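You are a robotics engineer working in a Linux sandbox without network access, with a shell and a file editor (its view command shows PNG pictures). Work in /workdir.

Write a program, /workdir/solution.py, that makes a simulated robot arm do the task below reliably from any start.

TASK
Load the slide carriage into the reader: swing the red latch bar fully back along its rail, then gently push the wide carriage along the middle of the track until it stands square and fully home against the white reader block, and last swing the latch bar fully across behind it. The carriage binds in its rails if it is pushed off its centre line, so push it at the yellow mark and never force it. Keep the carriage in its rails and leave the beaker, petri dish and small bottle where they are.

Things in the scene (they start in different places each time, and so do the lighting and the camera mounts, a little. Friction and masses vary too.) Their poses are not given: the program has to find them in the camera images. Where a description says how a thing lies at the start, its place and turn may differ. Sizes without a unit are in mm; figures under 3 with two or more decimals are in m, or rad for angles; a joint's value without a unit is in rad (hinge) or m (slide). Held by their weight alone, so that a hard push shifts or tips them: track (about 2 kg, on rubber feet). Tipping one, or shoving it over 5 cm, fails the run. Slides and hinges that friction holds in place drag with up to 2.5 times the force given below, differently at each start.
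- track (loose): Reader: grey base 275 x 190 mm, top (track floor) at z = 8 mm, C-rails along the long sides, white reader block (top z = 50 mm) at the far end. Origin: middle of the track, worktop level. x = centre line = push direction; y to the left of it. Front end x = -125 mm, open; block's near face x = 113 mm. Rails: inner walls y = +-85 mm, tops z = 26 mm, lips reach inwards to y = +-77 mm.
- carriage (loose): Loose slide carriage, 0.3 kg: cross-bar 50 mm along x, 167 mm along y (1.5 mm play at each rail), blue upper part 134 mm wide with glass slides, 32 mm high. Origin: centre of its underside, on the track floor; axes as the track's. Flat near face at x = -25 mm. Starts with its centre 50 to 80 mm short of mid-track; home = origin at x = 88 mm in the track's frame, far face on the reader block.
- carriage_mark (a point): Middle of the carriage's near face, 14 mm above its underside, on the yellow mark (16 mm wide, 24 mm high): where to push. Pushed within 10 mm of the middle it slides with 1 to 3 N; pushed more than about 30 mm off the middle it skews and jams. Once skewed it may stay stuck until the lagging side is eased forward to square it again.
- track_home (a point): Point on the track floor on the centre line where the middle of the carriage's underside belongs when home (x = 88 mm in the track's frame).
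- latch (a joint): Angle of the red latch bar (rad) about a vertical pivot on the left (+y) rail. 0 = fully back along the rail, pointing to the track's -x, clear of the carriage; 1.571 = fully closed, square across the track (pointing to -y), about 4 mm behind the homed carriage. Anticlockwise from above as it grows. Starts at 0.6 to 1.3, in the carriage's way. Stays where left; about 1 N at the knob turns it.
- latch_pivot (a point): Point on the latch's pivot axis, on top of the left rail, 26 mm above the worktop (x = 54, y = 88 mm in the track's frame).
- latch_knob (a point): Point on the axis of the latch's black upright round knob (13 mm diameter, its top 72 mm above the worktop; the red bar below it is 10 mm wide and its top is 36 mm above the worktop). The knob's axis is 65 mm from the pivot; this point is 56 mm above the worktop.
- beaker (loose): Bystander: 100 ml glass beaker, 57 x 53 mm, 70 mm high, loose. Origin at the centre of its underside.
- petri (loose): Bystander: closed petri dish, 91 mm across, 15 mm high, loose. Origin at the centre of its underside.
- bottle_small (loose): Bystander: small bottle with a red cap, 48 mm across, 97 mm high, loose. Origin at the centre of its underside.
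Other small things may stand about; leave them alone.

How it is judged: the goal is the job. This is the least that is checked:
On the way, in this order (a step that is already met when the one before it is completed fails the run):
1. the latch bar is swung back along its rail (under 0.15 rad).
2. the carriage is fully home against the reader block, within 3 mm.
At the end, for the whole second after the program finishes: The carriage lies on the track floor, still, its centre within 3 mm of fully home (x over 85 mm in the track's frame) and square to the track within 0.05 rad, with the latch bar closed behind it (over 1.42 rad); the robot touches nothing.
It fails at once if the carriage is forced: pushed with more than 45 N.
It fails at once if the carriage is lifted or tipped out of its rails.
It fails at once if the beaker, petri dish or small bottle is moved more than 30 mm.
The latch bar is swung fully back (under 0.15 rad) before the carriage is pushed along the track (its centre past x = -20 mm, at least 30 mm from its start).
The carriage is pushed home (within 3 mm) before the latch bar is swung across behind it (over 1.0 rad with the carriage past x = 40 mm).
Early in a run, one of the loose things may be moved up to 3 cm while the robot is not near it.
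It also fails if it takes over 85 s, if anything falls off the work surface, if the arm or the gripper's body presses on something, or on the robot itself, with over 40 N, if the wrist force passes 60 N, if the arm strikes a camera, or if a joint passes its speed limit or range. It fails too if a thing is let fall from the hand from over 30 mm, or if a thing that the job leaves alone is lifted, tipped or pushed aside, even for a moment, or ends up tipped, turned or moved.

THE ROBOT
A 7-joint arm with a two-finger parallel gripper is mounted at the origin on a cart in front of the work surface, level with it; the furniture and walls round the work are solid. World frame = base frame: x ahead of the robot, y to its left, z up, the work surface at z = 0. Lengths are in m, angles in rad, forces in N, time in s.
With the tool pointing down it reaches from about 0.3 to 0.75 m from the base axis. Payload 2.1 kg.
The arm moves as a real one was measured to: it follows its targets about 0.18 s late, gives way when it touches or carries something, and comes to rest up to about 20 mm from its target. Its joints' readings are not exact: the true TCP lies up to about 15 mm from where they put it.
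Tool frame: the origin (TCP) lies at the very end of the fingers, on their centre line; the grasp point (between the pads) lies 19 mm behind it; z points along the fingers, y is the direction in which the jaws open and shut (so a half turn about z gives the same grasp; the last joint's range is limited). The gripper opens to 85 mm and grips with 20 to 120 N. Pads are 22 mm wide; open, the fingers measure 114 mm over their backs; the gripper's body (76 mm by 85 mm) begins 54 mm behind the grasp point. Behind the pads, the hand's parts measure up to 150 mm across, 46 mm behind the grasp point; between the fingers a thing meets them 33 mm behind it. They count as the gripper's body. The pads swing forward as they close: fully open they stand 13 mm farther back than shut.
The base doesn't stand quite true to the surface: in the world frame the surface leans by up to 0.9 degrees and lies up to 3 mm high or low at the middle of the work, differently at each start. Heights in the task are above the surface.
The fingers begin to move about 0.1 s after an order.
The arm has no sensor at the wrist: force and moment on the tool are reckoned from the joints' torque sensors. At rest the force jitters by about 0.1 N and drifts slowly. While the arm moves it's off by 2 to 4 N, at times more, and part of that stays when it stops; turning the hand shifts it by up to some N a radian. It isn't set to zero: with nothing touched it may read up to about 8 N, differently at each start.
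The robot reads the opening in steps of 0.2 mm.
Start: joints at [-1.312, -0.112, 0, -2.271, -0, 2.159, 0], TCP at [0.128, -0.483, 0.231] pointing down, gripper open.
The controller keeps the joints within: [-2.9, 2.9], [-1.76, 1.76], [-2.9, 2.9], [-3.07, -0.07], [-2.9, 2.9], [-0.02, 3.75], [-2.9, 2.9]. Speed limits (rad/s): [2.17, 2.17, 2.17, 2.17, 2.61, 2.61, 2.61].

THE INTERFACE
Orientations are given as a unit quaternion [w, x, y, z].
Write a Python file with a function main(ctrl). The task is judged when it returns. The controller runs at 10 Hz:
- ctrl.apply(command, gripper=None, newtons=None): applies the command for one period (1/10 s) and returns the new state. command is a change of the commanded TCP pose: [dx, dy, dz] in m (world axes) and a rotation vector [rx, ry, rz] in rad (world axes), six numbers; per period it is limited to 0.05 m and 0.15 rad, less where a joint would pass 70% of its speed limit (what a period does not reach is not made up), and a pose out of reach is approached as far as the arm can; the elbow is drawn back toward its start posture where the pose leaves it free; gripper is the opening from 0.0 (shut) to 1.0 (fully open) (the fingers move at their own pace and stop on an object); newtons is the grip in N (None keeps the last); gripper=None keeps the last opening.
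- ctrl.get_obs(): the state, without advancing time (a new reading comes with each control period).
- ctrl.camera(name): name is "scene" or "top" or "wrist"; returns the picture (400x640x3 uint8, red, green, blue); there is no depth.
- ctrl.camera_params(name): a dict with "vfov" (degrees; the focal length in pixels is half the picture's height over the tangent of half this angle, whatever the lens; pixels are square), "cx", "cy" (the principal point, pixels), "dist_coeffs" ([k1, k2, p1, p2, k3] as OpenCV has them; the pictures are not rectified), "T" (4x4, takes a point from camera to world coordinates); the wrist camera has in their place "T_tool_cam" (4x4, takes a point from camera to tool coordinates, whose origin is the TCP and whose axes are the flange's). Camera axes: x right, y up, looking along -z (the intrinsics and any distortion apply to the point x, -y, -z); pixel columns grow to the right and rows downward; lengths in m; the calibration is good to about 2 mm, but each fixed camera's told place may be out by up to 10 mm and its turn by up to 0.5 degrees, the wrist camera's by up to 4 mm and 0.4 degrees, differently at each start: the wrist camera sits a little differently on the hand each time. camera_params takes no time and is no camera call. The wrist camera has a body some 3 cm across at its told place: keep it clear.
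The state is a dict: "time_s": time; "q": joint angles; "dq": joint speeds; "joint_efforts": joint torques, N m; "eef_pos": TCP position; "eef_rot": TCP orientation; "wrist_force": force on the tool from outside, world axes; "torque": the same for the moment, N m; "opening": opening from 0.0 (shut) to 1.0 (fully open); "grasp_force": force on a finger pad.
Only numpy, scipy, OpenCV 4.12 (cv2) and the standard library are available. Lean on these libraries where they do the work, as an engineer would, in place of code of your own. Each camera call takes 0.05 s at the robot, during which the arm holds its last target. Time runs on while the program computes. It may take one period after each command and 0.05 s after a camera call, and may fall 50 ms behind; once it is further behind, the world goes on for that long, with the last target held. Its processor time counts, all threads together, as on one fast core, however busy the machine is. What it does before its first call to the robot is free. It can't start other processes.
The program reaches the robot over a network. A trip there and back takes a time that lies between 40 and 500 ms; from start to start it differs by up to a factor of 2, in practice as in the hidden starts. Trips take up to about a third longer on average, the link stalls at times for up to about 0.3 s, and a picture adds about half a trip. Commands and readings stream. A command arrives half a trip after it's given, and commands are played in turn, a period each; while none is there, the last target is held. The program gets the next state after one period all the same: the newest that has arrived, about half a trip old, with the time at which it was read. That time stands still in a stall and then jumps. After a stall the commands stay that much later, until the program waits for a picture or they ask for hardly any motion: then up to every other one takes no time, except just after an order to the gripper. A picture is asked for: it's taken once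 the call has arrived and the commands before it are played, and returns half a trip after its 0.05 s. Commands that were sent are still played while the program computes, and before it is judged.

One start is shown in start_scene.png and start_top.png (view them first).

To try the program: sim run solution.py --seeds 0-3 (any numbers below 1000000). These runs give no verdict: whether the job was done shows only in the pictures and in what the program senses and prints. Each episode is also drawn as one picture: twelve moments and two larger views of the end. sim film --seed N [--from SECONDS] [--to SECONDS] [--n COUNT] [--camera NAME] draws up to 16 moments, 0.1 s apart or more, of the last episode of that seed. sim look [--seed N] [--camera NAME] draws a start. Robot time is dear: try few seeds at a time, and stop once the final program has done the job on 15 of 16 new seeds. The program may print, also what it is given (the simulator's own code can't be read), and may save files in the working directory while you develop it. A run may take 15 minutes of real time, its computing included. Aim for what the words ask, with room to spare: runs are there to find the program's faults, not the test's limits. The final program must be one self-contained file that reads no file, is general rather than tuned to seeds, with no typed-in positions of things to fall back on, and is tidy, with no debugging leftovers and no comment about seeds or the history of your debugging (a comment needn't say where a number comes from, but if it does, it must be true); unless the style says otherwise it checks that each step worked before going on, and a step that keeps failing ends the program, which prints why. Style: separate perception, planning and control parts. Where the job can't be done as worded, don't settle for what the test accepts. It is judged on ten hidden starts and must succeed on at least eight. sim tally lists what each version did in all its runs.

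View /workdir/start_scene.png

View /workdir/start_top.png

```bash
cd /workdir; ls -la; sim --help; sim run --help; sim look --help; sim film --help; nproc; python3 -c "import cv2,scipy,numpy;print(cv2.__version__,scipy.__version__,numpy.__version__)"
```

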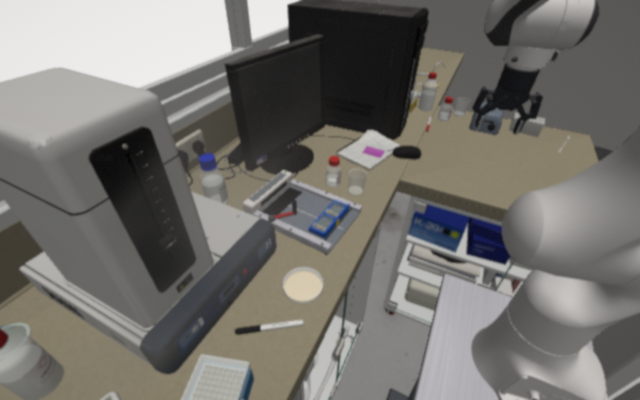

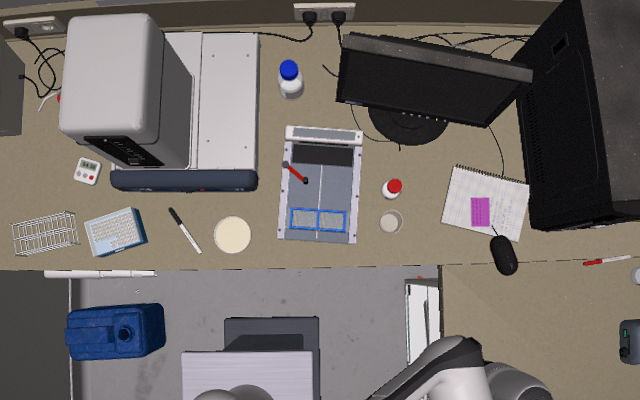

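```text
total 676
drwxr-xr-x  3 agent agent   4096 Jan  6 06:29 .
drwxr-xr-x 23 root  root    4096 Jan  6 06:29 ..
drwxr-xr-x  2 agent agent   4096 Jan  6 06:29 pics
-rw-r--r--  1 agent agent 299629 Jan  1  1970 start_scene.png
-rw-r--r--  1 agent agent 373796 Jan  1  1970 start_top.png
usage: sim [-h] {run,look,film,tally} ...

positional arguments:
  {run,look,film,tally}

options:
  -h, --help            show this help message and exit
usage: sim run [-h] [--seeds SEEDS] [--film] program

positional arguments:
  program

options:
  -h, --help     show this help message and exit
  --seeds SEEDS
  --film
usage: sim look [-h] [--seed SEED] [--camera CAMERA]

options:
  -h, --help       show this help message and exit
  --seed SEED
  --camera CAMERA
usage: sim film [-h] [--seed SEED] [--from START] [--to STOP] [--n N]
                [--camera CAMERA]

options:
  -h, --help       show this help message and exit
  --seed SEED
  --from START
  --to STOP
  --n N
  --camera CAMERA
4
4.12.0 1.16.1 2.3.5
```

```bash
cd /workdir; for s in 1 2 3 4 5 6; do sim look --seed $s --camera top; done; sim look --seed 1 --camera wrist; ls pics; python3 -c "import PIL, matplotlib"; pip list 2>/dev/null
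```

```text
picture: /workdir/pics/look_1.png
picture: /workdir/pics/look_2.png
picture: /workdir/pics/look_3.png
picture: /workdir/pics/look_4.png
picture: /workdir/pics/look_5.png
picture: /workdir/pics/look_6.png
picture: /workdir/pics/look_7.png
look_1.png
look_2.png
look_3.png
look_4.png
look_5.png
look_6.png
look_7.png
Traceback (most recent call last):
  File "<string>", line 1, in <module>
    import PIL, matplotlib
ModuleNotFoundError: No module named 'matplotlib'
```

```bash
cd /workdir; python3 -c "
import cv2,numpy as np
im=[cv2.imread(f'pics/look_{i}.png') for i in range(1,7)]
print(im[0].shape)
cv2.imwrite('m.png',np.vstack([np.hstack(im[i:i+2]) for i in (0,2,4)]))"
```

View /workdir/m.png

View /workdir/pics/look_7.png

```text
(400, 640, 3)
```

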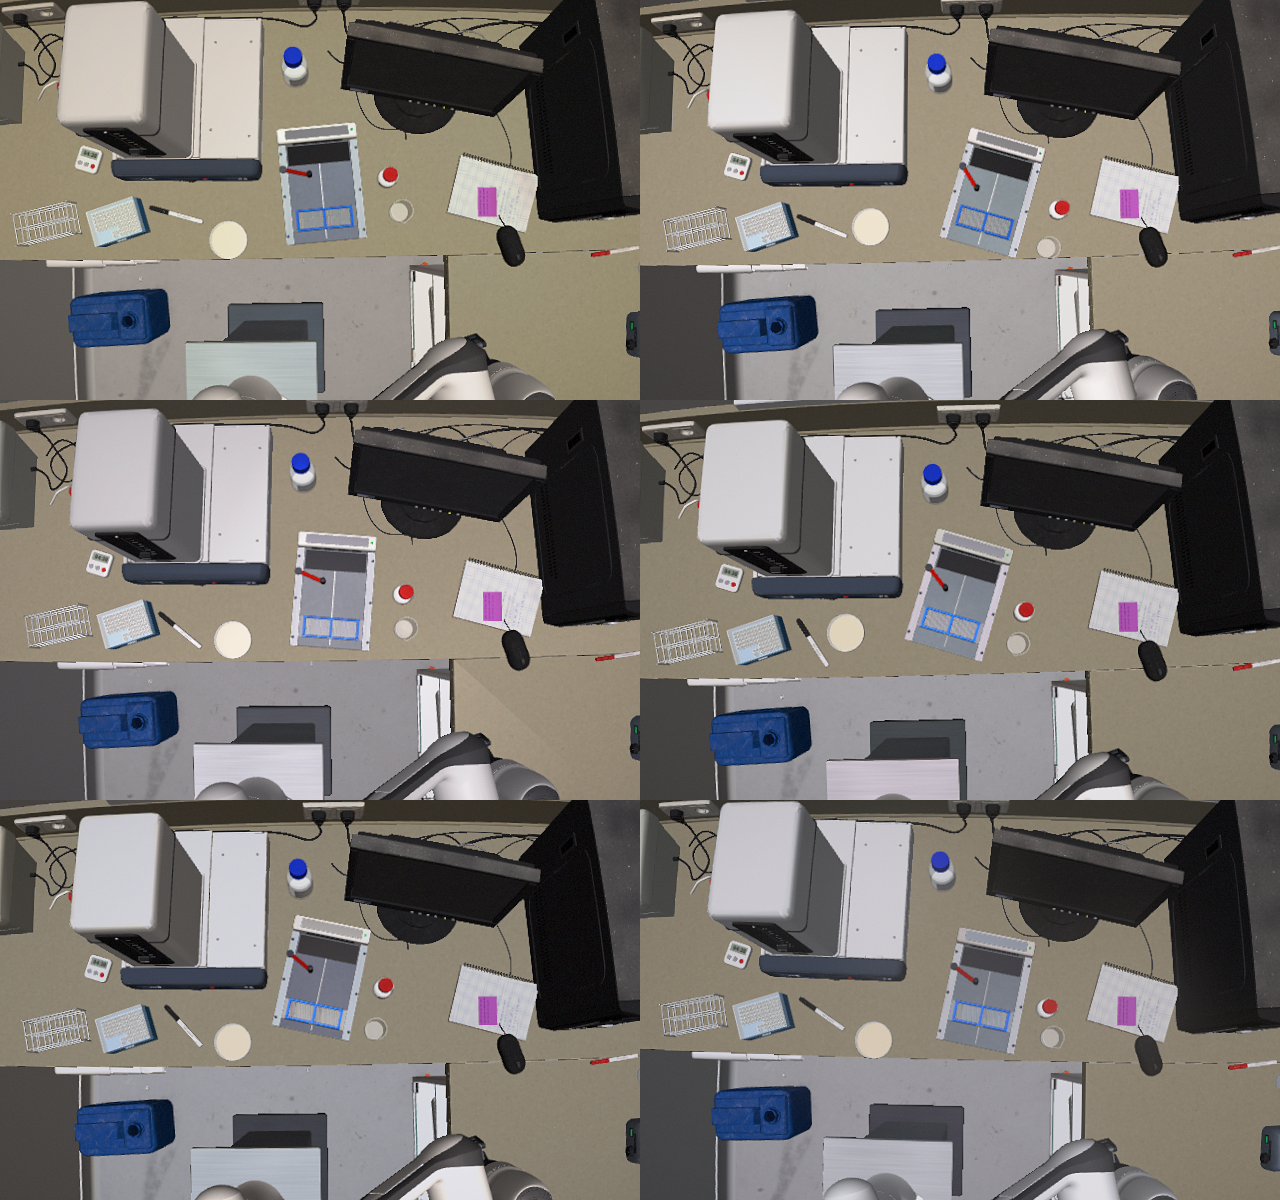

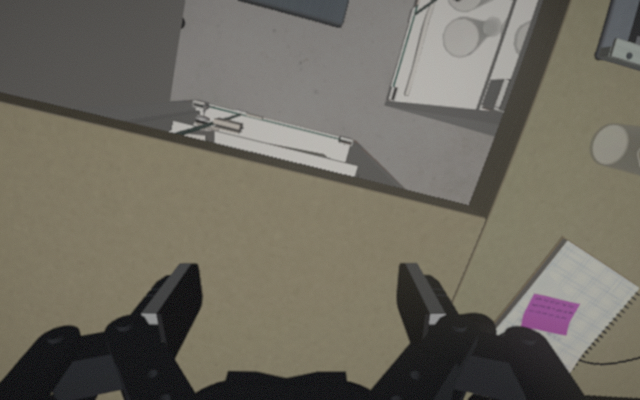

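```bash
cd /workdir; mkdir -p d; cat > p0.py <<'E'
import numpy as np, cv2, pickle
np.set_printoptions(precision=4,suppress=True,linewidth=150)
def main(ctrl):
    print(ctrl.get_obs())
    for n in ("scene","top","wrist"):
        print(n,ctrl.camera_params(n))
        cv2.imwrite(f"d/p0_{n}.png",ctrl.camera(n)[:,:,::-1])
        print(ctrl.get_obs()['time_s'])
E
sim run p0.py --seeds 1; ls d
```

```text
seed 1: ran (1.86 s)
  peaks (forces smoothed over 0.04 s; joint_speed as a share of its limit): {'wrist_N': 0.09, 'joint_speed': 0.0}
  printed:
    {'time_s': 0.0, 'q': array([-1.312 , -0.1119,  0.    , -2.2738,  0.    ,  2.1592, -0.    ]), 'dq': array([-0.0009, -0.0002,  0.0008,  0.0005,  0.0009,  0.0012,  0.0002]), 'joint_efforts': array([  0.7911, -27.0006,   0.7413,  22.4199,   0.6349,   2.313 ,  -0.0333]), 'eef_pos': array([ 0.1276, -0.4821,  0.2301]), 'eef_rot': array([-0.0008,  0.7924, -0.6099, -0.0011]), 'wrist_force': array([-0.2052, -2.9096, -0.7733]), 'torque': array([-0.0109, -0.0094, -0.0045]), 'grasp_force': 0.0, 'opening': 0.9988992974238876}
    scene {'vfov': 63.40057570146301, 'cx': 323.4742767812931, 'cy': 200.8381949396605, 'dist_coeffs': array([0.0011, 0.    , 0.    , 0.    , 0.    ]), 'T': array([[-0.8948,  0.2986, -0.3318,  0.249 ],
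           [-0.4463, -0.5878,  0.6747,  0.4042],
           [ 0.0064,  0.7519,  0.6593,  0.609 ],
           [ 0.    ,  0.    ,  0.    ,  1.    ]])}
    0.1333
    top {'vfov': 38.73571332342759, 'cx': 325.79560280612463, 'cy': 198.99595251965744, 'dist_coeffs': array([-0.1831,  0.    ,  0.    ,  0.    ,  0.    ]), 'T': array([[-0.0191,  0.9972, -0.0717,  0.3856],
           [-0.9998, -0.0188,  0.0048, -0.1707],
           [ 0.0034,  0.0717,  0.9974,  1.3669],
           [ 0.    ,  0.    ,  0.    ,  1.    ]])}
    0.3333
    wrist {'vfov': 60.63869474613217, 'cx': 317.4338472334671, 'cy': 195.61471213049347, 'dist_coeffs': array([-0.0674,  0.    ,  0.    ,  0.    ,  0.    ]), 'T_tool_cam': array([[-0.0009, -0.9515, -0.3076, -0.0787],
           [-1.    ,  0.0005,  0.0015, -0.0061],
           [-0.0013,  0.3076, -0.9515, -0.1424],
           [ 0.    ,  0.    ,  0.    ,  1.    ]])}
    0.5167
1 run
p0_scene.png
p0_top.png
p0_wrist.png
```

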